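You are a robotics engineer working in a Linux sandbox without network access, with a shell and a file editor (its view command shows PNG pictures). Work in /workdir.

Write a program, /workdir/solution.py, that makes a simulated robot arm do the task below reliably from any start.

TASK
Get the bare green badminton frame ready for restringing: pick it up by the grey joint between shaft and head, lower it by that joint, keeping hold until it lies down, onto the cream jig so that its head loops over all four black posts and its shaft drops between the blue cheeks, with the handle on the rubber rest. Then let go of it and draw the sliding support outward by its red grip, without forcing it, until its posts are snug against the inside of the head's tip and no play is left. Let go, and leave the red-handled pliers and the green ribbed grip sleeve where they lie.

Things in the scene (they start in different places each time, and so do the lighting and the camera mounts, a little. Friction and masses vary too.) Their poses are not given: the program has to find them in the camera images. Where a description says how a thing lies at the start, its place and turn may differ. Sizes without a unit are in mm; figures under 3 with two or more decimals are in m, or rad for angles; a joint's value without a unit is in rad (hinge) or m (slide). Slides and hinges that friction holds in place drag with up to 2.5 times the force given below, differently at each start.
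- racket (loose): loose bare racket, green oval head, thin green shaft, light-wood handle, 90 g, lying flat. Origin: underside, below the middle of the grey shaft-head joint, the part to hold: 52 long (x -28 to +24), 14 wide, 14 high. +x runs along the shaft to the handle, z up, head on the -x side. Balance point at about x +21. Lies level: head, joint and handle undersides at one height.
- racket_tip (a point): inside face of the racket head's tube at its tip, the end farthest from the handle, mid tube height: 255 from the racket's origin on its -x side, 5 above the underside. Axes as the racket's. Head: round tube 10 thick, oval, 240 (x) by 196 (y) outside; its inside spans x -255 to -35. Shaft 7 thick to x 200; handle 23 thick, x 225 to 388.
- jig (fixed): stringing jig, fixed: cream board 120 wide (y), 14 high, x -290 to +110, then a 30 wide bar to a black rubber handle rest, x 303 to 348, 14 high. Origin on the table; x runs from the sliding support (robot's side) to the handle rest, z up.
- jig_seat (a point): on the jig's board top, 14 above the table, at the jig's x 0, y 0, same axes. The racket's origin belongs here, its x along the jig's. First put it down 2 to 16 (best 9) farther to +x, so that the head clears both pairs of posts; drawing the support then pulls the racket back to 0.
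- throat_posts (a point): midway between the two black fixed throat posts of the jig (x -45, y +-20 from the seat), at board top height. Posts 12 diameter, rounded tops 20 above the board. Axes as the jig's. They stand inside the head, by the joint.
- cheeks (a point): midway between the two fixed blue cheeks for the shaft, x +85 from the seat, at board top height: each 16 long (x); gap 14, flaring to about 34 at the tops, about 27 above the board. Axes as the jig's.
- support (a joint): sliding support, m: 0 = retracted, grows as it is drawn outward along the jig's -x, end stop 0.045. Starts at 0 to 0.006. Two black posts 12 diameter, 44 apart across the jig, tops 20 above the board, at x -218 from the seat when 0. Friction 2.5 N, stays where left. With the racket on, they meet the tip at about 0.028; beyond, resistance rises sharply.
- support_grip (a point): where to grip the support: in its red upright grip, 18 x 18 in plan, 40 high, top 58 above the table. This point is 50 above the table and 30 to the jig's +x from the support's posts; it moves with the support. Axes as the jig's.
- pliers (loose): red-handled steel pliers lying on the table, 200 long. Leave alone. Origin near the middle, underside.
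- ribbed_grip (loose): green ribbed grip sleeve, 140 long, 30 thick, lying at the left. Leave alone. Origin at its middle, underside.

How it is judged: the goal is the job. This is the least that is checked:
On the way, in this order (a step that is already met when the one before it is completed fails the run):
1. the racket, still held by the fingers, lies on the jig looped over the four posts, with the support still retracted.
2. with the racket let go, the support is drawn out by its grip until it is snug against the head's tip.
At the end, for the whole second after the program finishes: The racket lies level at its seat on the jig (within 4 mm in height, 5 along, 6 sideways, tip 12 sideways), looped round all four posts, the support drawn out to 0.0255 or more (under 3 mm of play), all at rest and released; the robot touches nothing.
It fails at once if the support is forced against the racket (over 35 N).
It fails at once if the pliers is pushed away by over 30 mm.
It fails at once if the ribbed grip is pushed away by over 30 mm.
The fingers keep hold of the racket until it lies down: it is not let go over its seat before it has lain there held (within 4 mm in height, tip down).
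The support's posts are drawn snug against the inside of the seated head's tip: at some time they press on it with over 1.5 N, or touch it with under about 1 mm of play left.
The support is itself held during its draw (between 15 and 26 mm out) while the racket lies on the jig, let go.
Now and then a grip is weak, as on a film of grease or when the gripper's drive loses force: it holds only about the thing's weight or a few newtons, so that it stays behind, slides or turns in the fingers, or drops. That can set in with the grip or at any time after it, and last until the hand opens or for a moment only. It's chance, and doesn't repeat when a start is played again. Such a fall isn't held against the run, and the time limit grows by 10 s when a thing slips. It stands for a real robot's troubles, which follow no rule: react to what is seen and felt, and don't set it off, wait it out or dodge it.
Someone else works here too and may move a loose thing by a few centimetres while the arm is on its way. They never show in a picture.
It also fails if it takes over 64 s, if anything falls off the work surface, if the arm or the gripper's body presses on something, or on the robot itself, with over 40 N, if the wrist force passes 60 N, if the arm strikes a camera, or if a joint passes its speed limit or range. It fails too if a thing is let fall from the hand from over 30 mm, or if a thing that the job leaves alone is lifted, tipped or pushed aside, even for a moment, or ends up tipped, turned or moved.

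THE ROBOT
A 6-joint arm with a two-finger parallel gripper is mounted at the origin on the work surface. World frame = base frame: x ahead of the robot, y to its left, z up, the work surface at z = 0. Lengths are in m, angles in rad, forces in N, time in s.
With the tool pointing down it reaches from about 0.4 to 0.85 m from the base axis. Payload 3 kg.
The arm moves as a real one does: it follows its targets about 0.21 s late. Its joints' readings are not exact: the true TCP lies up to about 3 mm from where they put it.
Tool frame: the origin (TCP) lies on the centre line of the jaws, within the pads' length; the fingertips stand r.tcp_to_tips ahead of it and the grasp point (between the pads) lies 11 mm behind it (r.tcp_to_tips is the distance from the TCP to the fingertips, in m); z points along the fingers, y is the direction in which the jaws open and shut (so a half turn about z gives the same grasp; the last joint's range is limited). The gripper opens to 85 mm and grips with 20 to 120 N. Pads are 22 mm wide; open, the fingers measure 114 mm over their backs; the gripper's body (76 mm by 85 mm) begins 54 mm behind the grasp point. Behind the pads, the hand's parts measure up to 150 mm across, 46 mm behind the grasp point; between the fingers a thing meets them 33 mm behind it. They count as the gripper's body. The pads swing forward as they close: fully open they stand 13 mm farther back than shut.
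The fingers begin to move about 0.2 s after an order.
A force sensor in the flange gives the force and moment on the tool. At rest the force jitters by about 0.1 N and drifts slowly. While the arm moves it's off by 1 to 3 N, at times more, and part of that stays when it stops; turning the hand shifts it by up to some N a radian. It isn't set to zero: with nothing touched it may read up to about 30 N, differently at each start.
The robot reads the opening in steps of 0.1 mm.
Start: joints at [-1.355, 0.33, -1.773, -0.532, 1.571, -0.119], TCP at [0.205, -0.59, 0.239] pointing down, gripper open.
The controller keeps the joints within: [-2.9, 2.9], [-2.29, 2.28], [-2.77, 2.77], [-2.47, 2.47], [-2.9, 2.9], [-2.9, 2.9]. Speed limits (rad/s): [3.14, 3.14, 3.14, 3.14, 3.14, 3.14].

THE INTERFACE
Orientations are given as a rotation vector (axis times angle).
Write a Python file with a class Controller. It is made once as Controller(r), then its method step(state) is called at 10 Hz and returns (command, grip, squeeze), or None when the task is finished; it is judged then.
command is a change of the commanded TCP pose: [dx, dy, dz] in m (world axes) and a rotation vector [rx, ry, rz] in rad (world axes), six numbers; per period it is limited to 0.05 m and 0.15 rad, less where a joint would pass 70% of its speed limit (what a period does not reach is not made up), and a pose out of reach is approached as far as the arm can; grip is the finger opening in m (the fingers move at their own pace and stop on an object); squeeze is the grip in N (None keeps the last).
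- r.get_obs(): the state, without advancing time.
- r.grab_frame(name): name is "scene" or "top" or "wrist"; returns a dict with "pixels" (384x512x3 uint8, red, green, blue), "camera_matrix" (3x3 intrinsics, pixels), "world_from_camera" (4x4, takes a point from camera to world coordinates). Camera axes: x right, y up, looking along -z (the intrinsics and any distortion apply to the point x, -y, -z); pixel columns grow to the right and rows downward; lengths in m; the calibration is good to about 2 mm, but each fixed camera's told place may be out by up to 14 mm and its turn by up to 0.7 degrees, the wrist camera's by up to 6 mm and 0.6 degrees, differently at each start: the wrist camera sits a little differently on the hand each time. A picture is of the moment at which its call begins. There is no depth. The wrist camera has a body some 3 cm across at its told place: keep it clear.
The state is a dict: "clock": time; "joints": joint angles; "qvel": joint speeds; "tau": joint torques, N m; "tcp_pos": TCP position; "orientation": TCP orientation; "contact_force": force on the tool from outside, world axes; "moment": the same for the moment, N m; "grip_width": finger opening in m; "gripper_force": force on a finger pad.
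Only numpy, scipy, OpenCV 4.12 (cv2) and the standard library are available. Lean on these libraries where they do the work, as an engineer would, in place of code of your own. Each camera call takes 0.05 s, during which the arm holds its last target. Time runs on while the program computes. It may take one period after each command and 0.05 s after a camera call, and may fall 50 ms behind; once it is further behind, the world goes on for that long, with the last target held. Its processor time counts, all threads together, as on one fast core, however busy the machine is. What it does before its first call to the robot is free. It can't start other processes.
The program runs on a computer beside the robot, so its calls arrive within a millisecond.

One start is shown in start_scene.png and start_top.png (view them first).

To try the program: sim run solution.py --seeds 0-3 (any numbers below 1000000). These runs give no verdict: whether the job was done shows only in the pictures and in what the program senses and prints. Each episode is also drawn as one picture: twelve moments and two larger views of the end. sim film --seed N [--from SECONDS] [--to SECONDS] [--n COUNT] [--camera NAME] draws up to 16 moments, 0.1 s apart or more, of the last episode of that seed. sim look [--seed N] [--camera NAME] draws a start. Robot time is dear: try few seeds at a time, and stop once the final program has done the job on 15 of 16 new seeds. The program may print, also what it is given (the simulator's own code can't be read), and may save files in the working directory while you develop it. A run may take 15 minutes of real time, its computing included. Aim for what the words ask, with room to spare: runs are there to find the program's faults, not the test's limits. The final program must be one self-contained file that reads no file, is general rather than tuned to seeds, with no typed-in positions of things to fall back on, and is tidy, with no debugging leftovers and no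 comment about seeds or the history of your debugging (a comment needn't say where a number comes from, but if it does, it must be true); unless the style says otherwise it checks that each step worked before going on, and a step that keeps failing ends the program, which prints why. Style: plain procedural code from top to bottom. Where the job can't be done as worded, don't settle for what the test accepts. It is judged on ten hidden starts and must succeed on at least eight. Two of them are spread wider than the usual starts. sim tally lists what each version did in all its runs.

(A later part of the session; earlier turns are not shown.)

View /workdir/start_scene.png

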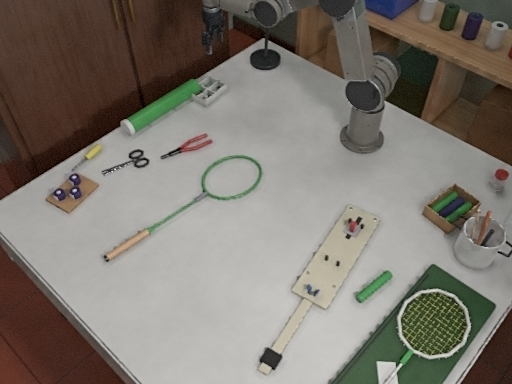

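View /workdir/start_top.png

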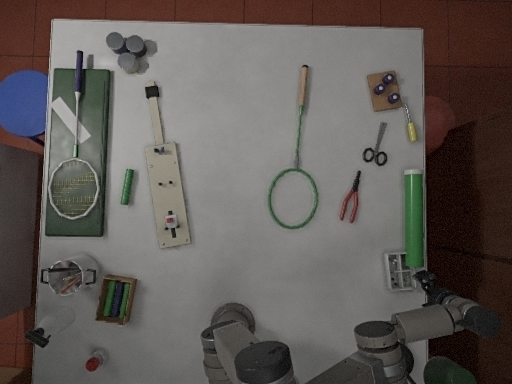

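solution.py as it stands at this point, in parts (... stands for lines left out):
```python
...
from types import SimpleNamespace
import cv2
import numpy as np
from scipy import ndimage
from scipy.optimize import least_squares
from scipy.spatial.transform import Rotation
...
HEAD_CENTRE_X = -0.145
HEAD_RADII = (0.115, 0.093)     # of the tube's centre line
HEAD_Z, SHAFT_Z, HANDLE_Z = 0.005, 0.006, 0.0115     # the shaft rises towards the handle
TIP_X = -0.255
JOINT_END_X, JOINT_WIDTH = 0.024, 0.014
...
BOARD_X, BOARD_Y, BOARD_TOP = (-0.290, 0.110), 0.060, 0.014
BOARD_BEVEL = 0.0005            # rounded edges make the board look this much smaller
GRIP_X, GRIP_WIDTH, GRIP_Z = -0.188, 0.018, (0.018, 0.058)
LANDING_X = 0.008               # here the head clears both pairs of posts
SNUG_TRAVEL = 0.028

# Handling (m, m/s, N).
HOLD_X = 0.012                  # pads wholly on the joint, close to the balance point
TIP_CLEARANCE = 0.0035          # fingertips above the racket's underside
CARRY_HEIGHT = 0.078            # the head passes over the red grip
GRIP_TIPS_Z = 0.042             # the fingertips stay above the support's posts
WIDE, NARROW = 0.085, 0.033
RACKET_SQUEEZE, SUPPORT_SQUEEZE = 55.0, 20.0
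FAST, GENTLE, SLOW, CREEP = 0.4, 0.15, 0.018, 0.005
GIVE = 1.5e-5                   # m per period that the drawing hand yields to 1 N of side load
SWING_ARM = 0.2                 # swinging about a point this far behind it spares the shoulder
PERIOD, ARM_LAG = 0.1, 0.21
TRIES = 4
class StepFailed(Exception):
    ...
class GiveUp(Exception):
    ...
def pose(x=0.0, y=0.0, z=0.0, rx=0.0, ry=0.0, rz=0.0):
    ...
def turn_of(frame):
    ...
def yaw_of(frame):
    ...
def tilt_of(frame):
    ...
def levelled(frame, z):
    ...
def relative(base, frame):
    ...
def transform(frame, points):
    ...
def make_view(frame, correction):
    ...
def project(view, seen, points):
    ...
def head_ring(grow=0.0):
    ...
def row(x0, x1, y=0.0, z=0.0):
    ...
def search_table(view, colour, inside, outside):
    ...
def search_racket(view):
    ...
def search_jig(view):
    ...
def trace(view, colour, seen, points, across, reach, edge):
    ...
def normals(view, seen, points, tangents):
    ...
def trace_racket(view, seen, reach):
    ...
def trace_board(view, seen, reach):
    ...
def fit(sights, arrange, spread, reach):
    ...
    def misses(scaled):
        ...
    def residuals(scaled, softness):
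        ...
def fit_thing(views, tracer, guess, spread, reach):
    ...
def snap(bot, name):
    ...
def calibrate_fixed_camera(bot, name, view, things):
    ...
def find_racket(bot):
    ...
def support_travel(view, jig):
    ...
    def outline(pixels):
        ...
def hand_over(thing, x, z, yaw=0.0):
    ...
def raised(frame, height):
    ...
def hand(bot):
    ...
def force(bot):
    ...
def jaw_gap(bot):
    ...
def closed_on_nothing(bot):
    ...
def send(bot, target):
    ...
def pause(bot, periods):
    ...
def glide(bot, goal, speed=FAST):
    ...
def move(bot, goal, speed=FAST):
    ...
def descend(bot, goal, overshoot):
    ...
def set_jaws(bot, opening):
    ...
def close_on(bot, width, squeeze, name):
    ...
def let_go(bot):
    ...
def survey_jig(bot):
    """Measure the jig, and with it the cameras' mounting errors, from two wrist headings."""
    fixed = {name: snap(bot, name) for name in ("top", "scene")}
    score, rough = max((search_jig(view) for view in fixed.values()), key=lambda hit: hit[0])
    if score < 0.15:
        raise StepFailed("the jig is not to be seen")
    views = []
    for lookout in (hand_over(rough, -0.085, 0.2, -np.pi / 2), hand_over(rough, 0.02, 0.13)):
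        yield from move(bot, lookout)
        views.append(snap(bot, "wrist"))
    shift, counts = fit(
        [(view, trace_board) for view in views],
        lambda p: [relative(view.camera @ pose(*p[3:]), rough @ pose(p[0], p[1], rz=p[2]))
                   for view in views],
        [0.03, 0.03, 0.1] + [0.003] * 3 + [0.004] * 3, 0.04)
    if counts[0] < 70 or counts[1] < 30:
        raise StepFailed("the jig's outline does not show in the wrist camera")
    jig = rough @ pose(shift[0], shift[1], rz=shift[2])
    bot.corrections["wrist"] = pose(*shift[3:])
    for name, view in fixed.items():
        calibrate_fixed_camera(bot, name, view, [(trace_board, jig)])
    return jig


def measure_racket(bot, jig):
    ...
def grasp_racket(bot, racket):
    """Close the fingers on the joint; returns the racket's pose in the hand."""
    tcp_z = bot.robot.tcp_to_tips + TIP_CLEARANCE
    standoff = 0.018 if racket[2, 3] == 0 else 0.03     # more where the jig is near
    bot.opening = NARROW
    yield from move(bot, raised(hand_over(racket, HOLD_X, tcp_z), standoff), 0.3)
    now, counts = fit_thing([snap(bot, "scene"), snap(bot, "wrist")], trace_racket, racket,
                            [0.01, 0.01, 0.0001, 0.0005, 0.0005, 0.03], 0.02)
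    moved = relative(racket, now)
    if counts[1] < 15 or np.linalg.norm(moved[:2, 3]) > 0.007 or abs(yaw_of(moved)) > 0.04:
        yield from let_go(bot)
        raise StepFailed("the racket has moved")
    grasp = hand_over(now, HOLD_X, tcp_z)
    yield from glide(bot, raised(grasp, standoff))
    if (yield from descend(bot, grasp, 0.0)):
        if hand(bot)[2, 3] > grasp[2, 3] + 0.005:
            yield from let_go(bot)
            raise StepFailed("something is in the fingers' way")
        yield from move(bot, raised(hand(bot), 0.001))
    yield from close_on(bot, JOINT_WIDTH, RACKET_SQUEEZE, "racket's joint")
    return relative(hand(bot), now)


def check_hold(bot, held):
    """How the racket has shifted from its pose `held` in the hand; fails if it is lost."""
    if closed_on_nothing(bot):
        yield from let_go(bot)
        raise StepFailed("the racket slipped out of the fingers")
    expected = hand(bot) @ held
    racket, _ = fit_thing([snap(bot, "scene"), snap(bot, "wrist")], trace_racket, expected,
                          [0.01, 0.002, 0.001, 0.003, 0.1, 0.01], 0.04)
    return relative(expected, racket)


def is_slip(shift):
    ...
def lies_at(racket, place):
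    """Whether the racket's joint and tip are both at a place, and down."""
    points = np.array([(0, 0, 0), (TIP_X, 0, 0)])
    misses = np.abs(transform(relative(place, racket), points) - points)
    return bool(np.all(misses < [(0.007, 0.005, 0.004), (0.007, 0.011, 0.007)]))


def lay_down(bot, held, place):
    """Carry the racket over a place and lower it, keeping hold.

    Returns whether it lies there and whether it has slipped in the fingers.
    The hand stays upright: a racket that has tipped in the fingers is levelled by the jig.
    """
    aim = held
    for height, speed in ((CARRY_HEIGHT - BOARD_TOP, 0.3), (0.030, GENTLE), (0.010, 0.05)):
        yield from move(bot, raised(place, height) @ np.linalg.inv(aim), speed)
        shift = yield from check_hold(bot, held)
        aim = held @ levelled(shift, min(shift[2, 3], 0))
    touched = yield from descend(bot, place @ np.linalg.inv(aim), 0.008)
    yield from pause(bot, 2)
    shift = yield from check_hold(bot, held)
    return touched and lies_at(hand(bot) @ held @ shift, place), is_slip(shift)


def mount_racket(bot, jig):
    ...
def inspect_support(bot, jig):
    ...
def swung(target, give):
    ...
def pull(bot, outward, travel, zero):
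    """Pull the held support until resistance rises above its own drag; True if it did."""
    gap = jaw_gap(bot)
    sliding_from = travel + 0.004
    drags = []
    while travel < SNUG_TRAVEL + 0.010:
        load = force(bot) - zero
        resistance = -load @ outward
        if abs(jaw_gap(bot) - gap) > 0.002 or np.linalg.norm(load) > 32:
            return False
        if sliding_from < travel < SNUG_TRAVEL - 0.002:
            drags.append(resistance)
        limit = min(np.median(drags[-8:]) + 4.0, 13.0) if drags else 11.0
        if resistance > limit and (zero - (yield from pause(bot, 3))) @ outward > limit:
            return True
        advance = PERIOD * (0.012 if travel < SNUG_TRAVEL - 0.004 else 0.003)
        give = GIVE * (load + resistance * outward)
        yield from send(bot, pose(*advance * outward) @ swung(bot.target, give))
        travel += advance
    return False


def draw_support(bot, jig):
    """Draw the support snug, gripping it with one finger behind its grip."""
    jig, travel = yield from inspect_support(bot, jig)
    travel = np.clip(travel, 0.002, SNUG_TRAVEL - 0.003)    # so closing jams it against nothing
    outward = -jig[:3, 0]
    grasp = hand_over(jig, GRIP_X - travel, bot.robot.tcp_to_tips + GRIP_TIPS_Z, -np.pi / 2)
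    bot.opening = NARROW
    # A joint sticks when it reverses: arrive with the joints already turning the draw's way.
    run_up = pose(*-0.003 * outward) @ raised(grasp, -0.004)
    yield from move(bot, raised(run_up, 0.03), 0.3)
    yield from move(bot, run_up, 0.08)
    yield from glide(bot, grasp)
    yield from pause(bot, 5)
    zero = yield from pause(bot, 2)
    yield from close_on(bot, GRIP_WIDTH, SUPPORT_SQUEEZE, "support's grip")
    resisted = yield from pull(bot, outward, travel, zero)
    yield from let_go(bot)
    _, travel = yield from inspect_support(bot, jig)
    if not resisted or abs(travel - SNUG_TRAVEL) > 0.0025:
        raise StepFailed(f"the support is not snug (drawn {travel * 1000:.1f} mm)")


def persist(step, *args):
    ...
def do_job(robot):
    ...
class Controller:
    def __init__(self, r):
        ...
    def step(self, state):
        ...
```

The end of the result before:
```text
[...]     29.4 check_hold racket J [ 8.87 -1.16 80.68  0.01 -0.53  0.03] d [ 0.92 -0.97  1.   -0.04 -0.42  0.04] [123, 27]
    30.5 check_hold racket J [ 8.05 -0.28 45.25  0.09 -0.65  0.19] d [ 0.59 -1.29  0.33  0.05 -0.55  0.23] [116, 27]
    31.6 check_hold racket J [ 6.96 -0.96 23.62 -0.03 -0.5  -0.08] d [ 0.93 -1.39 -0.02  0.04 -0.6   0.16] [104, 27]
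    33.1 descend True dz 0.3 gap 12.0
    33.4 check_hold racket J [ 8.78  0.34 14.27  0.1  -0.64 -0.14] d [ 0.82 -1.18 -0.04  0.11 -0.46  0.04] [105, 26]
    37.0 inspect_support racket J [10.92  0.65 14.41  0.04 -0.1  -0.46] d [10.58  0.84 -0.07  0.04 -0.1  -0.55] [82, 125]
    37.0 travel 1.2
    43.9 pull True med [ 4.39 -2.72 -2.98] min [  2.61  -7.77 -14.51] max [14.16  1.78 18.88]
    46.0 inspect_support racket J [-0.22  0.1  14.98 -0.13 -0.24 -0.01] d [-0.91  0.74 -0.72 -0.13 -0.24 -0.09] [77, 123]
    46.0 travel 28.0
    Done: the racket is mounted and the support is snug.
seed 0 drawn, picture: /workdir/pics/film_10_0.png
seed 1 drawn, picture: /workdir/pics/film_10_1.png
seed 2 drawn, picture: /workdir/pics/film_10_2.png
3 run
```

```bash
cd /workdir; cat > dev/tj.py <<'E'
import sys,pickle;sys.path.insert(0,'.')
from solution import *
np.set_printoptions(precision=1,suppress=True,linewidth=200,floatmode='fixed')
J,F,S=pickle.load(open(f'dev/log_{sys.argv[1]}.pkl','rb'))
q=np.array([s[0]['joints'] for s in S]);p=np.array([s[0]['tcp_pos'] for s in S])
r=p[:,0]*np.cos(q[:,0])+p[:,1]*np.sin(q[:,0])
B=lambda q:np.c_[np.ones(len(q)),np.exp(-1j*q[:,0]),np.exp(-1j*(q[:,0]-q[:,1])),np.exp(-1j*(q[:,0]-q[:,1]+q[:,2]))]
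c,*_=np.linalg.lstsq(B(q[:,1:4]),r+1j*p[:,2],rcond=None)
def fk(x):
    w=(B(x[None])@c)[0];return np.array([w.real,w.imag,x[0]-x[1]+x[2]])
z=None
for st,T,nm in S:
    if float(sys.argv[2])<=st['clock']<=float(sys.argv[3]):
        u=np.array([np.cos(st['joints'][0]),np.sin(st['joints'][0]),0])
        x=least_squares(lambda x:fk(x)-(np.sqrt(T[0,3]**2+T[1,3]**2-.074**2),T[2,3],np.pi/2-T[:3,2]@u),st['joints'][1:4]).x
        if z is None:z=st;x0=x
        print('%.1f'%st['clock'],'want',(x-x0)*1e3,'is',(st['joints']-z['joints'])[1:4]*1e3,'tau',(st['tau']-z['tau'])[1:4],'F',(st['contact_force']-z['contact_force'])@J[:3,:3])
E
python3 dev/tj.py 650_101 27.7 30.8; python3 dev/tj.py 650_101 36 38.3
```

```text
27.8 want [0.0 0.0 0.0] is [0.0 0.0 0.0] tau [0.0 0.0 0.0] F [0.0 0.0 0.0]
27.9 want [-0.0 -0.0  0.0] is [-0.2 -0.0  0.3] tau [-0.0 -0.1  0.0] F [-0.1  0.1 -0.0]
28.0 want [-0.0 -0.0  0.0] is [-0.3 -0.0  0.5] tau [-0.0  0.0 -0.0] F [ 0.0  0.1 -0.0]
28.1 want [-0.0 -0.0  0.0] is [-0.4 -0.0  0.7] tau [-0.1  0.0 -0.1] F [-0.1  0.1 -0.1]
28.2 want [-0.0 -0.0  0.0] is [-0.6 -0.0  0.7] tau [ 1.0 -0.0  0.1] F [-1.1  0.7  2.5]
28.3 want [-0.6 -4.0 -3.6] is [-0.6 -0.0  0.7] tau [ 1.1 -0.0  0.2] F [-1.0  0.3  2.7]
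28.4 want [-1.2 -8.1 -7.2] is [-0.6 -0.0  0.7] tau [ 0.6 -1.5 -0.1] F [-1.0  0.4  2.6]
28.5 want [ -1.8 -12.4 -11.6] is [-0.9 -0.8  0.5] tau [ 4.9 -4.5 -3.1] F [ 3.5 -1.9  8.6]
28.6 want [ -2.3 -17.1 -16.9] is [-2.1 -3.2  0.5] tau [ 8.5 -5.8 -7.6] F [ 3.3 -2.4 15.0]
28.7 want [ -2.8 -21.7 -22.2] is [-3.3 -6.3 -0.7] tau [  9.9  -7.0 -10.3] F [ 3.2 -9.0 15.5]
28.8 want [ -3.3 -26.4 -27.6] is [ -3.8 -10.6  -4.8] tau [  9.2  -6.3 -10.7] F [ 3.6 -5.1 15.7]
28.9 want [ -3.8 -31.0 -32.8] is [ -4.2 -15.3  -9.4] tau [  8.5  -6.0 -11.1] F [ 3.4 -3.9 14.2]
29.0 want [ -4.2 -35.5 -37.8] is [ -4.6 -20.0 -14.2] tau [  7.7  -5.5 -11.6] F [ 3.5 -2.9 12.4]
29.1 want [ -4.6 -39.9 -42.5] is [ -4.9 -24.8 -19.1] tau [  6.8  -5.0 -12.0] F [ 3.6 -2.2 10.5]
29.2 want [ -5.0 -44.3 -47.1] is [ -5.2 -29.6 -23.9] tau [  6.1  -4.6 -12.4] F [ 3.3 -1.4  8.9]
29.3 want [ -5.4 -48.6 -51.6] is [ -5.6 -34.3 -28.6] tau [  5.4  -4.3 -12.8] F [ 3.0 -1.2  7.7]
29.4 want [ -5.8 -52.8 -55.9] is [ -5.9 -38.8 -33.2] tau [  4.9  -4.0 -13.2] F [ 3.4 -0.6  6.6]
29.5 want [ -6.2 -56.9 -60.1] is [ -6.2 -43.3 -37.6] tau [  4.4  -3.8 -13.4] F [ 3.3 -0.5  5.4]
29.6 want [ -6.5 -60.9 -64.0] is [ -6.5 -47.7 -42.1] tau [  3.7  -3.6 -14.3] F [ 4.0 -0.3  3.0]
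29.7 want [ -6.9 -64.5 -66.8] is [ -6.5 -52.7 -48.0] tau [  1.6  -1.3 -16.1] F [ 3.6 -0.4 -5.7]
29.8 want [ -7.3 -67.8 -68.7] is [ -6.5 -57.3 -53.5] tau [ -1.0   0.1 -17.7] F [  3.3  -0.8 -12.4]
29.9 want [ -7.8 -70.8 -70.0] is [ -6.4 -61.4 -58.2] tau [ -4.7   1.1 -18.8] F [  3.7  -1.1 -16.5]
30.0 want [ -8.2 -73.7 -71.2] is [ -6.4 -65.0 -62.1] tau [ -9.6   1.4 -19.1] F [  3.6  -0.7 -18.2]
30.1 want [ -8.4 -73.6 -69.2] is [ -6.8 -68.2 -65.0] tau [ -8.4   2.2 -20.0] F [  3.3  -0.7 -22.2]
30.2 want [ -8.7 -73.3 -66.8] is [ -7.8 -71.2 -66.7] tau [ -9.3   2.9 -20.5] F [  3.1  -0.6 -24.3]
30.3 want [ -8.9 -73.0 -64.5] is [ -8.3 -72.9 -67.4] tau [ -9.5   3.0 -20.5] F [  3.5  -0.4 -24.4]
30.4 want [ -9.1 -72.6 -61.9] is [ -8.7 -73.5 -67.3] tau [-10.4   3.4 -18.7] F [  3.3   0.3 -27.0]
30.5 want [ -9.4 -72.0 -58.7] is [ -8.9 -73.6 -67.3] tau [-12.1   4.3 -15.1] F [  3.4   0.6 -30.6]
30.6 want [ -9.4 -72.0 -58.7] is [ -9.0 -73.6 -67.2] tau [-13.9   6.1  -9.5] F [  2.4   0.8 -33.5]
30.7 want [ -9.4 -72.0 -58.7] is [ -9.5 -73.6 -66.1] tau [-10.8   8.8  -5.3] F [  3.7  -0.0 -27.1]
30.8 want [ -9.4 -72.0 -58.7] is [-10.5 -73.6 -63.7] tau [-6.3 11.1 -3.3] F [  3.4  -2.1 -18.6]
36.1 want [0.0 0.0 0.0] is [0.0 0.0 0.0] tau [0.0 0.0 0.0] F [0.0 0.0 0.0]
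36.2 want [-0.0 -0.0  0.0] is [-0.1 -0.0  0.2] tau [ 0.0  0.0 -0.0] F [-0.1  0.1  0.4]
36.3 want [-0.0 -0.0  0.0] is [-0.2 -0.0  0.3] tau [-0.0 -0.0 -0.0] F [-0.0  0.2  0.4]
36.4 want [-0.0 -0.0  0.0] is [-0.4  0.0  0.3] tau [ 1.1 -0.0  0.1] F [-1.5  0.3  3.3]
36.5 want [-0.1 -1.1 -1.3] is [-0.4 -0.0  0.3] tau [1.1 0.0 0.3] F [-1.5  0.5  3.3]
36.6 want [-0.1 -2.2 -2.5] is [-0.4 -0.0  0.3] tau [ 1.0 -0.4  0.2] F [-1.6  0.4  3.1]
36.7 want [-0.2 -3.4 -3.8] is [-0.4 -0.0  0.3] tau [ 1.0 -2.7 -0.8] F [-1.5  0.3  3.4]
36.8 want [-0.2 -4.8 -6.0] is [-0.4 -0.5  0.1] tau [ 0.9 -4.0 -2.6] F [ 3.0 -1.4 10.1]
36.9 want [-0.2 -6.2 -8.1] is [-0.8 -1.2  0.2] tau [ 5.7 -4.0 -4.6] F [ 3.0 -2.4  9.3]
37.0 want [ -0.2  -7.9 -10.7] is [-1.3 -2.2  0.1] tau [ 7.4 -5.2 -7.2] F [ 3.4 -4.6 13.2]
37.1 want [ -0.1  -9.7 -13.8] is [-1.7 -3.2  0.0] tau [  9.7  -6.5 -10.4] F [ 3.4 -7.6 17.7]
37.2 want [ -0.1 -11.4 -16.7] is [-1.9 -4.7 -1.4] tau [  9.4  -5.4 -11.0] F [ 3.5 -2.6 15.1]
37.3 want [ -0.1 -13.0 -19.2] is [-1.9 -6.6 -3.6] tau [  9.7  -4.8 -11.6] F [ 3.6 -1.1 12.6]
37.4 want [ -0.0 -14.4 -21.3] is [-1.9 -8.6 -5.9] tau [  9.9  -4.1 -12.4] F [ 3.7 -0.1  9.3]
37.5 want [ -0.1 -15.6 -22.9] is [ -1.9 -10.5  -8.1] tau [ 10.0  -3.7 -13.1] F [ 5.2 -0.2  5.1]
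37.6 want [ -0.1 -16.5 -23.4] is [ -1.9 -12.0 -10.1] tau [ 10.1  -4.3 -13.8] F [ 9.8  0.3 -2.1]
37.7 want [ -0.1 -16.5 -23.4] is [ -1.8 -13.1 -11.7] tau [ 10.0  -5.1 -14.3] F [14.8  0.1 -9.1]
37.8 want [ -0.1 -16.5 -23.4] is [ -1.8 -14.0 -12.9] tau [  9.8  -5.9 -14.4] F [ 18.2   0.2 -12.8]
37.9 want [ -0.1 -16.5 -23.4] is [ -1.8 -14.5 -13.6] tau [  9.6  -6.4 -14.5] F [ 19.9   0.4 -14.4]
38.0 want [ -0.1 -16.5 -23.4] is [ -1.8 -14.7 -13.9] tau [  9.6  -6.7 -14.5] F [ 21.1   0.4 -15.4]
38.1 want [ -0.1 -16.5 -23.4] is [ -1.8 -14.8 -14.0] tau [  9.6  -6.7 -14.6] F [ 21.2   0.5 -15.8]
38.2 want [ -0.1 -16.5 -23.4] is [ -1.8 -14.8 -14.1] tau [  9.6  -6.8 -14.5] F [ 21.3   0.4 -16.3]
38.3 want [ -0.1 -16.5 -23.4] is [ -1.9 -16.8 -14.0] tau [ 10.8   0.0 -16.4] F [ 0.7 -0.2  0.1]
```

```bash
cd /workdir; cat > dev/ed.py <<'E'
s=open('/workdir/solution.py').read()
def rep(a,b):
    global s
    assert s.count(a)==1,a
    s=s.replace(a,b);open('/workdir/solution.py','w').write(s)
E
python3 - <<'E'
exec(open('dev/ed.py').read())
rep('''    bot.opening = NARROW
    # A joint sticks''','''    bot.opening = MEDIUM
    # A joint sticks''')
rep("WIDE, NARROW = 0.085, 0.033","WIDE, MEDIUM, NARROW = 0.085, 0.054, 0.033      # jaw openings")
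rep("pose(*-0.003 * outward) @ raised(grasp, -0.004)","pose(*-0.010 * outward) @ raised(grasp, -0.001)")
rep('''    yield from move(bot, raised(run_up, 0.03), 0.3)
    yield from move(bot, run_up, 0.08)
    yield from glide(bot, grasp)
    yield from pause(bot, 5)
''','''    yield from glide(bot, raised(run_up, 0.04), 0.3)
    yield from move(bot, run_up, 0.1)
    yield from move(bot, grasp, 0.05)
''')
rep("give = GIVE * (load + resistance * outward)","give = np.clip(GIVE * (load + resistance * outward), -advance / 5, advance / 5)")
rep("GRIP_TIPS_Z = 0.042 ","GRIP_TIPS_Z = 0.040 ")
E
cat solution.py dev/hooks.py > dev/dbg.py; sim run dev/dbg.py --seeds 0-1 | grep -v "racket J"; sim run dev/dbg.py --seeds 5-6
```

```text
seed 0: ran (35.84 s, 0.54 s of it while the program computed)
  peaks (forces smoothed over 0.04 s; joint_speed as a share of its limit): {'wrist_N': 18.05, 'joint_speed': 0.44}
  printed:
    6.6 jig [577.51 190.61   0.     0.     0.    -8.11] wrist [-2.74  1.67  1.41  0.29 -0.4  -0.16]
    12.7 descend False dz 1.4 gap 33.0
    21.4 descend True dz -0.8 gap 12.0
    25.3 travel 3.6
    32.4 pull True med [ 5.36  0.1  -0.13] min [-3.33 -2.99 -9.33] max [15.13  2.29  4.07]
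    34.5 travel 28.8
    Done: the racket is mounted and the support is snug.
seed 1: ran (34.81 s, 0.61 s of it while the program computed)
  peaks (forces smoothed over 0.04 s; joint_speed as a share of its limit): {'wrist_N': 17.34, 'joint_speed': 0.4}
  printed:
    6.3 jig [650.52 101.05   0.     0.     0.    10.64] wrist [ 3.87  2.3   2.54 -0.04  0.    0.03]
    12.4 descend False dz 1.6 gap 33.0
    20.9 descend True dz 0.1 gap 12.0
    24.9 travel 2.2
    31.4 pull True med [ 3.61 -1.04 -0.23] min [-0.13 -3.42 -9.88] max [13.82  2.    6.79]
    33.5 travel 27.2
    Done: the racket is mounted and the support is snug.
seed 0 drawn, picture: /workdir/pics/film_12_0.png
seed 1 drawn, picture: /workdir/pics/film_12_1.png
2 run
seed 5: ran (46.26 s, 0.96 s of it while the program computed)
  peaks (forces smoothed over 0.04 s; joint_speed as a share of its limit): {'wrist_N': 16.56, 'joint_speed': 0.44}
  printed:
    6.9 jig [571.79 274.19   0.     0.     0.    -3.2 ] wrist [-3.39 -5.06  3.04 -0.17 -0.23 -0.08]
    10.1 measure_racket racket J [ 111.55 -530.12   -1.75   -0.22    0.42  -10.72] d [ 0.88 -1.15 -5.88 -0.9   0.75 -0.29] [82]
    11.8 grasp_racket racket J [ 112.73 -528.28    0.3     0.     -0.03  -10.59] d [ 0.81  2.02  0.3   0.   -0.03  0.13] [146, 30]
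    13.5 descend False dz 1.6 gap 33.0
    14.9 check_hold racket J [ 114.71 -527.69   23.77    0.34   -0.2   -10.71] d [ 1.58  1.01  3.72  0.36 -0.12 -0.12] [148, 25]
    16.6 descend False dz 1.5 gap 11.9
    mount_racket failed: the racket slipped in the fingers.
    19.5 measure_racket racket J [ 111.7  -529.57   -1.47   -0.26    0.35  -10.83] d [ 0.94 -0.89 -2.48 -1.22  0.55 -0.2 ] [81]
    21.3 grasp_racket racket J [ 112.78 -527.75    0.29    0.     -0.03  -10.74] d [ 0.72  1.99  0.29  0.   -0.03  0.09] [146, 30]
    23.0 descend False dz 1.6 gap 33.0
    24.4 check_hold racket J [ 114.74 -527.33   23.6     0.33   -0.27  -10.82] d [ 1.59  0.85  3.55  0.35 -0.19 -0.08] [148, 25]
    28.5 check_hold racket J [ 9.88  0.02 81.53  0.03 -0.92  0.24] d [ 1.79  0.4   2.94  0.02 -0.85  0.25] [107, 26]
    29.5 check_hold racket J [ 8.97 -0.25 48.91  0.05 -0.83 -0.06] d [ 2.35  0.41  3.96  0.09 -0.72  0.18] [108, 26]
    30.6 check_hold racket J [ 8.32 -0.65 28.55  0.04 -1.06  0.01] d [ 2.59  0.36  3.81  0.1  -1.    0.26] [106, 26]
    31.9 descend True dz 0.4 gap 11.9
    32.2 check_hold racket J [ 7.15  0.08 17.43  0.12 -1.12 -0.04] d [ 2.14  0.45  2.99  0.12 -1.08  0.15] [108, 26]
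    35.8 inspect_support racket J [ 8.39 -1.08 13.37  0.18  0.02 -0.39] d [ 7.62  0.26 -1.61  0.18  0.02 -0.5 ] [80, 135]
    35.8 travel -0.4
    42.8 pull True med [ 6.12 -0.14 -0.  ] min [ 0.03 -3.63 -6.97] max [14.15  1.78  3.35]
    44.9 inspect_support racket J [ 0.38 -1.04 13.95  0.01 -0.11 -0.29] d [-0.49  0.81 -1.42  0.01 -0.11 -0.34] [74, 130]
    44.9 travel 28.0
    Done: the racket is mounted and the support is snug.
seed 6: ran (35.19 s, 0.59 s of it while the program computed)
  peaks (forces smoothed over 0.04 s; joint_speed as a share of its limit): {'wrist_N': 17.5, 'joint_speed': 0.42}
  printed:
    6.6 jig [636.86 150.92   0.     0.     0.    -0.9 ] wrist [-1.8  -0.06 -1.34  0.26 -0.07 -0.04]
    9.5 measure_racket racket J [  -3.8  -406.99    0.45   -0.27   -0.17   -7.4 ] d [-1.88 -1.91 -3.26 -1.24  0.13 -0.15] [94]
    11.2 grasp_racket racket J [  -3.99 -406.53    0.16    0.     -0.03   -7.26] d [-0.24  0.43  0.16  0.01 -0.03  0.14] [141, 29]
    12.9 descend False dz 1.6 gap 33.0
    14.3 check_hold racket J [  -3.18 -407.57   21.27    0.11   -0.3    -7.07] d [ 0.66 -0.65  1.3   0.17 -0.25  0.19] [144, 26]
    17.7 check_hold racket J [ 8.24 -0.74 73.13  0.16  1.11  0.14] d [ 0.19 -0.23 -5.49  0.15  1.19  0.15] [110, 27]
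    18.7 check_hold racket J [ 8.72 -0.26 45.75  0.19  0.9   0.02] d [ 0.41 -0.39 -4.72  0.16  1.    0.17] [110, 27]
    19.8 check_hold racket J [ 8.32 -0.85 24.58  0.11  0.7   0.11] d [ 0.81 -0.61 -4.82  0.16  0.74  0.3 ] [105, 26]
    20.9 descend True dz 1.6 gap 10.2
    21.2 check_hold racket J [ 8.06 -0.43 15.71  0.07 -0.22  0.22] d [ 0.99 -0.79 -4.7   0.12 -0.14  0.35] [107, 26]
    24.8 inspect_support racket J [ 8.83  0.39 14.77  0.4  -0.08  0.02] d [ 8.79  0.33 -0.15  0.4  -0.08  0.  ] [82, 138]
    24.8 travel 4.2
    31.7 pull True med [ 5.32 -0.41 -0.31] min [ 0.39 -7.77 -8.59] max [14.19  1.56  3.23]
    33.8 inspect_support racket J [-1.17  0.96 15.32  0.26 -0.26 -0.07] d [-1.1   0.83  0.92  0.26 -0.26 -0.05] [78, 133]
    33.8 travel 28.6
    Done: the racket is mounted and the support is snug.
seed 5 drawn, picture: /workdir/pics/film_14_5.png
seed 6 drawn, picture: /workdir/pics/film_14_6.png
2 run
```

```bash
cd /workdir; python3 - <<'E'
exec(open('dev/ed.py').read())
rep('''    for lookout in (hand_over(rough, -0.085, 0.2, -np.pi / 2), hand_over(rough, 0.02, 0.13)):
        yield from move(bot, lookout)
''','''    for x, z, yaw in ((-0.085, 0.2, -np.pi / 2), (0.02, 0.23, 0), (0.035, 0.075, 0)):
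        yield from move(bot, hand_over(rough, x, z, yaw))
''')
rep("from two wrist headings.","from three wrist views.")
rep("counts[0] < 70 or counts[1] < 30","counts[0] < 60 or min(counts) < 20")
rep("[0.03, 0.03, 0.1] + [0.003] * 3 + [0.004] * 3","[0.03, 0.03, 0.1] + [0.003] * 3 + [0.005] * 3")
rep('''    return relative(expected, racket)
''','''    shift = relative(expected, racket)
    shift[2, 3] = min(shift[2, 3], 0)       # it cannot hang higher than it was gripped
    return shift
''')
rep("levelled(shift, min(shift[2, 3], 0))","levelled(shift, shift[2, 3])")
rep('''    misses = np.abs(transform(relative(place, racket), points) - points)
    return bool(np.all(misses < [(0.007, 0.005, 0.004), (0.007, 0.011, 0.007)]))
''','''    along, sideways, up = (transform(relative(place, racket), points) - points).T
    return abs(along[0]) < 0.007 and all(abs(sideways) < (0.005, 0.011)) and all(up < 0.004)
''')
E
cat > dev/drop.py <<'E'

# ---- fault injection: open the jaws briefly once, near the jig
_C2=Controller
class Controller(_C2):
    left=None
    def step(s,st):
        o=_C2.step(s,st)
        if o is not None and 'lay_down' in G.states[-1][2] and s.left is None:
            rng=np.random.default_rng(int(G.jig[1,3]*100));thr=rng.uniform(*DROP)
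            if relative(G.jig,G.bot.target)[1,3]>-thr: s.left=2;L('INJECT',thr)
        if s.left: s.left-=1;return o[0],0.022,o[2]
        return o
E
(cat solution.py dev/hooks.py dev/drop.py; echo "DROP=(0.01,0.15)") > dev/dbg_drop.py; sim run dev/dbg_drop.py --seeds 4-7
```

```text
seed 4: ran (55.05 s, 1.35 s of it while the program computed)
  peaks (forces smoothed over 0.04 s; joint_speed as a share of its limit): {'wrist_N': 14.93, 'joint_speed': 0.44}
  printed:
    8.3 jig [621.97 265.05   0.     0.     0.    -6.55] wrist [-0.28 -1.74  6.87 -0.05 -0.03  0.05]
    11.3 measure_racket racket J [  81.5  -426.4    -0.75    0.17    0.17    6.82] d [-4.34 -1.27 -0.81 -1.31 -0.02  0.05] [79]
    13.0 grasp_racket racket J [  82.47 -425.83    0.12    0.     -0.01    6.86] d [ 1.04  0.45  0.12  0.   -0.01  0.03] [132, 30]
    14.7 descend False dz 1.6 gap 33.0
    mount_racket failed: the racket slipped out of the fingers.
    18.9 measure_racket racket J [  81.95 -426.93   -0.69    0.11    0.21    7.19] d [-2.05 -1.95 -3.2  -1.02  0.06  0.11] [79]
    20.7 grasp_racket racket J [  82.82 -426.38    0.12    0.     -0.      7.22] d [ 0.94  0.44  0.12  0.   -0.    0.03] [130, 29]
    22.4 descend False dz 1.6 gap 33.0
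    23.8 check_hold racket J [  83.74 -427.     20.52    0.04   -0.11    7.53] d [ 0.56 -0.62  0.63  0.04 -0.09  0.31] [128, 27]
    26.1 INJECT 0.07882384846468661
    mount_racket failed: the racket slipped out of the fingers.
    30.0 measure_racket racket J [ 16.77 -58.44  22.11  19.1    3.94   2.07] d [ 0.16  1.01  0.83 -0.91  0.54 -0.18] [72]
    31.5 grasp_racket racket J [ 17.03 -58.63  22.15  19.11   3.91   1.97] d [ 0.25 -0.17  0.12  0.01 -0.05 -0.09] [137, 31]
    33.8 descend False dz 1.6 gap 33.0
    35.3 check_hold racket J [ 17.8  -58.74  42.45  19.32   3.44   2.29] d [ 0.36 -0.09  0.33  0.19 -0.38  0.39] [140, 27]
    37.3 check_hold racket J [ 9.16 -0.62 80.05  0.06 -0.78  0.31] d [ 0.86 -0.05  1.1   0.03 -0.7   0.35] [110, 27]
    38.3 check_hold racket J [ 8.39 -0.41 45.94  0.15 -0.83  0.12] d [ 0.85 -0.4   0.9   0.14 -0.73  0.47] [109, 27]
    39.4 check_hold racket J [ 7.6  -0.96 24.81  0.   -0.75 -0.09] d [ 1.22 -0.49  0.84  0.06 -0.8   0.4 ] [97, 25]
    41.0 descend True dz -0.1 gap 12.0
    41.3 check_hold racket J [ 8.62  0.31 14.43  0.04 -0.52  0.03] d [ 0.95 -0.34  0.56  0.06 -0.33  0.46] [101, 25]
    44.9 inspect_support racket J [ 9.11  1.07 14.76  0.37 -0.31 -0.32] d [ 9.44  0.53  0.58  0.37 -0.31 -0.32] [81, 121]
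    44.9 travel 5.2
    51.6 pull True med [ 4.02  0.54 -0.35] min [-2.47 -1.39 -7.41] max [12.79  2.98  2.36]
    53.7 inspect_support racket J [-0.93  1.03 15.39  0.13 -0.45 -0.04] d [-1.17  1.09 -0.63  0.13 -0.45 -0.1 ] [78, 124]
    53.7 travel 28.6
    Done: the racket is mounted and the support is snug.
seed 5: ran (48.08 s, 0.98 s of it while the program computed)
  peaks (forces smoothed over 0.04 s; joint_speed as a share of its limit): {'wrist_N': 17.81, 'joint_speed': 0.44}
  printed:
    8.3 jig [572.59 273.65   0.     0.     0.    -3.03] wrist [-1.11 -3.96  3.1  -0.22  0.13  0.2 ]
    11.5 measure_racket racket J [ 109.91 -529.9    -1.46    0.27    0.28  -10.69] d [-0.48 -0.91 -4.99 -0.4   0.62 -0.23] [82]
    13.2 grasp_racket racket J [ 110.89 -529.47    0.13    0.01   -0.01  -10.61] d [ 0.89  0.6   0.13  0.01 -0.01  0.08] [146, 30]
    14.9 descend False dz 1.6 gap 33.0
    16.3 check_hold racket J [ 112.08 -530.05   21.89    0.3    -0.1   -10.66] d [ 1.01 -0.28  1.99  0.3  -0.05 -0.05] [148, 25]
    19.0 INJECT 0.10768307030674992
    mount_racket failed: the racket slipped out of the fingers.
    23.0 measure_racket racket J [  30.16 -110.48    6.87    5.81    0.9     0.44] d [-0.55  0.03  0.01 -1.2  -0.08  0.13] [79]
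    24.6 grasp_racket racket J [  30.55 -110.33    6.99    5.81    0.87    0.44] d [ 0.4   0.16  0.11  0.01 -0.03 -0.  ] [128, 31]
    26.9 descend False dz 1.6 gap 33.0
    28.3 check_hold racket J [  32.04 -111.24   28.89    5.99    0.43    0.66] d [ 1.02 -0.78  2.13  0.16 -0.39  0.24] [129, 26]
    30.3 check_hold racket J [ 9.12 -1.2  80.21  0.04 -0.63  0.23] d [ 0.89 -0.69  1.29  0.01 -0.55  0.24] [108, 26]
    31.3 check_hold racket J [ 9.01 -0.14 47.39  0.1  -0.49 -0.05] d [ 1.46 -0.77  2.35  0.1  -0.39  0.19] [108, 26]
    32.4 check_hold racket J [ 8.33 -0.57 27.1   0.08 -0.72  0.02] d [ 1.76 -0.83  2.38  0.1  -0.68  0.26] [107, 26]
    33.7 descend True dz 0.3 gap 12.0
    34.0 check_hold racket J [ 7.77 -0.13 16.13  0.08 -0.84 -0.02] d [ 1.51 -0.72  1.71  0.15 -0.78  0.16] [108, 26]
    37.6 inspect_support racket J [ 8.02 -0.4  13.95  0.46 -0.18 -0.36] d [ 8.28  0.7  -0.85  0.46 -0.18 -0.38] [79, 137]
    37.6 travel 0.2
    44.6 pull True med [ 6.04 -0.22 -0.03] min [-0.91 -3.73 -7.63] max [15.75  2.06  4.27]
    46.7 inspect_support racket J [-0.71 -0.53 14.44  0.24 -0.27 -0.2 ] d [-0.6   0.64 -0.7   0.24 -0.27 -0.33] [74, 133]
    46.7 travel 28.6
    Done: the racket is mounted and the support is snug.
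seed 6: ran (46.83 s, 1.02 s of it while the program computed)
  peaks (forces smoothed over 0.04 s; joint_speed as a share of its limit): {'wrist_N': 18.05, 'joint_speed': 0.42}
  printed:
    8.0 jig [637.36 150.92   0.     0.     0.    -0.83] wrist [-1.24  2.73 -1.14 -0.2   0.05  0.05]
    10.8 measure_racket racket J [  -4.74 -406.77    0.15   -0.12    0.36   -7.42] d [-2.78 -1.86 -3.55 -1.11  0.65 -0.16] [93]
    12.5 grasp_racket racket J [  -3.39 -406.84    0.1     0.01   -0.01   -7.35] d [ 1.34  0.11  0.1   0.01 -0.01  0.07] [141, 28]
    14.2 descend False dz 1.6 gap 33.0
    15.6 check_hold racket J [  -2.72 -407.83   20.99    0.23   -0.01   -7.31] d [ 0.51 -0.79  1.11  0.23  0.03  0.04] [145, 26]
    17.7 INJECT 0.1069840715151213
    mount_racket failed: the racket slipped out of the fingers.
    21.8 measure_racket racket J [  7.36 -92.53   9.89   7.38   1.4    1.76] d [-0.97 -1.19 -0.17 -1.41  0.02  0.06] [88]
    23.2 grasp_racket racket J [  8.66 -92.82   9.74   7.39   1.4    1.81] d [ 1.29 -0.34 -0.08  0.01  0.01  0.06] [130, 31]
    25.6 descend False dz 1.6 gap 33.0
    26.9 check_hold racket J [ 10.   -93.31  29.64   7.63   1.28   1.83] d [-0.11 -0.51 -0.73  0.25  0.03  0.01] [131, 26]
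    28.9 check_hold racket J [ 8.12 -0.87 77.8   0.16  0.36  0.  ] d [ 0.11 -0.37 -0.87  0.15  0.41  0.  ] [108, 26]
    30.1 check_hold racket J [ 8.66 -0.37 45.39  0.17  0.2   0.07] d [ 0.31 -0.58 -0.44  0.17  0.32  0.08] [110, 26]
    31.1 check_hold racket J [ 8.07 -0.69 24.42  0.17  0.06  0.09] d [ 0.78 -0.78 -0.47  0.19  0.07  0.18] [106, 26]
    32.5 descend True dz 0.9 gap 11.9
    32.9 check_hold racket J [ 9.03 -0.07 15.27  0.15  0.03  0.19] d [ 0.72 -0.95 -0.1   0.14  0.22  0.22] [105, 26]
    36.5 inspect_support racket J [ 8.48  0.81 15.28  0.75 -0.21  0.12] d [ 8.68  1.12  0.1   0.75 -0.21  0.09] [82, 138]
    36.5 travel 4.6
    43.4 pull True med [ 5.26 -0.51 -0.68] min [-0.1  -8.21 -8.62] max [15.41  1.53  3.03]
    45.5 inspect_support racket J [-1.64  1.19 15.7   0.52 -0.32  0.11] d [-1.22  1.13  1.12  0.52 -0.32  0.02] [76, 134]
    45.5 travel 29.0
    Done: the racket is mounted and the support is snug.
seed 7: ran (57.68 s, 1.33 s of it while the program computed)
  peaks (forces smoothed over 0.04 s; joint_speed as a share of its limit): {'wrist_N': 15.99, 'joint_speed': 0.43}
  printed:
    8.3 jig [631.83 224.1    0.     0.     0.    -3.66] wrist [2.22 0.7  1.4  0.13 0.23 0.13]
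    11.4 measure_racket racket J [   3.46 -452.91   -0.14    0.02    0.31   25.47] d [-3.34  1.06  3.51 -1.25 -0.13  0.14] [89]
    13.1 grasp_racket racket J [   4.18 -452.32    0.09    0.     -0.     25.5 ] d [ 0.9   0.22  0.09  0.   -0.    0.02] [108, 31]
    14.8 descend False dz 1.6 gap 33.0
    16.2 check_hold racket J [   4.99 -452.78   20.06    0.     -0.08   25.73] d [ 0.3  -0.51  0.16  0.   -0.06  0.24] [97, 26]
    18.7 INJECT 0.06128856816049065
    mount_racket failed: the racket slipped out of the fingers.
    22.5 measure_racket racket J [  3.9  -43.08  10.87   2.71   1.46   3.65] d [ 0.01 -0.14 -2.38 -0.89  2.05 -0.24] [85]
    24.0 grasp_racket racket J [  3.23 -42.8   10.99   2.72   1.43   3.74] d [-0.66  0.33  0.09  0.01 -0.03  0.09] [99, 29]
    26.3 descend False dz 0.9 gap 33.0
    27.7 check_hold racket J [  7.25 -43.38  35.16   2.91  -0.53   4.02] d [ 2.   -0.96  3.19  0.1  -1.74  0.31] [109, 26]
    29.4 descend False dz 0.5 gap 12.3
    mount_racket failed: the racket slipped in the fingers.
    32.3 measure_racket racket J [  4.36 -42.86  11.05   2.81   1.43   3.95] d [ 0.29  0.02 -1.85 -0.74  1.95 -0.19] [85]
    33.9 grasp_racket racket J [  3.81 -42.6   11.16   2.82   1.39   4.01] d [-0.54  0.3   0.08  0.01 -0.03  0.06] [99, 31]
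    36.2 descend False dz 0.8 gap 33.0
    37.6 check_hold racket J [  7.17 -43.11  34.99   3.    -0.51   4.26] d [ 1.41 -0.85  2.85  0.08 -1.67  0.29] [108, 26]
    39.3 check_hold racket J [ 9.61 -1.38 81.97  0.02 -1.64  0.36] d [ 1.83 -0.97  3.14 -0.01 -1.64  0.33] [112, 26]
    40.3 check_hold racket J [ 8.35 -0.35 48.1   0.06 -1.85  0.08] d [ 1.71 -1.21  3.01  0.06 -1.74  0.41] [107, 26]
    41.4 check_hold racket J [ 7.21 -0.79 26.25  0.1  -1.88  0.1 ] d [ 1.93 -1.44  2.33  0.15 -1.94  0.5 ] [96, 24]
    43.7 descend True dz -3.6 gap 12.3
    44.0 check_hold racket J [ 8.76 -0.02 13.22  0.07 -0.57  0.12] d [ 1.81 -1.18  2.85  0.05 -0.4   0.53] [92, 25]
    47.6 inspect_support racket J [ 9.63  1.13 14.7   0.44 -0.32 -0.21] d [10.19  0.46 -0.02  0.44 -0.32 -0.31] [81, 122]
    47.6 travel 4.6
    54.2 pull True med [4.18 0.42 0.49] min [-2.81 -2.55 -7.73] max [13.2   3.28  2.79]
    56.3 inspect_support racket J [-1.05  1.07 15.36  0.21 -0.49  0.02] d [-0.47  0.5   0.79  0.21 -0.49 -0.06] [79, 118]
    56.3 travel 28.0
    Done: the racket is mounted and the support is snug.
seed 4 drawn, picture: /workdir/pics/film_18_4.png
seed 5 drawn, picture: /workdir/pics/film_18_5.png
seed 6 drawn, picture: /workdir/pics/film_18_6.png
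seed 7 drawn, picture: /workdir/pics/film_18_7.png
4 run
```

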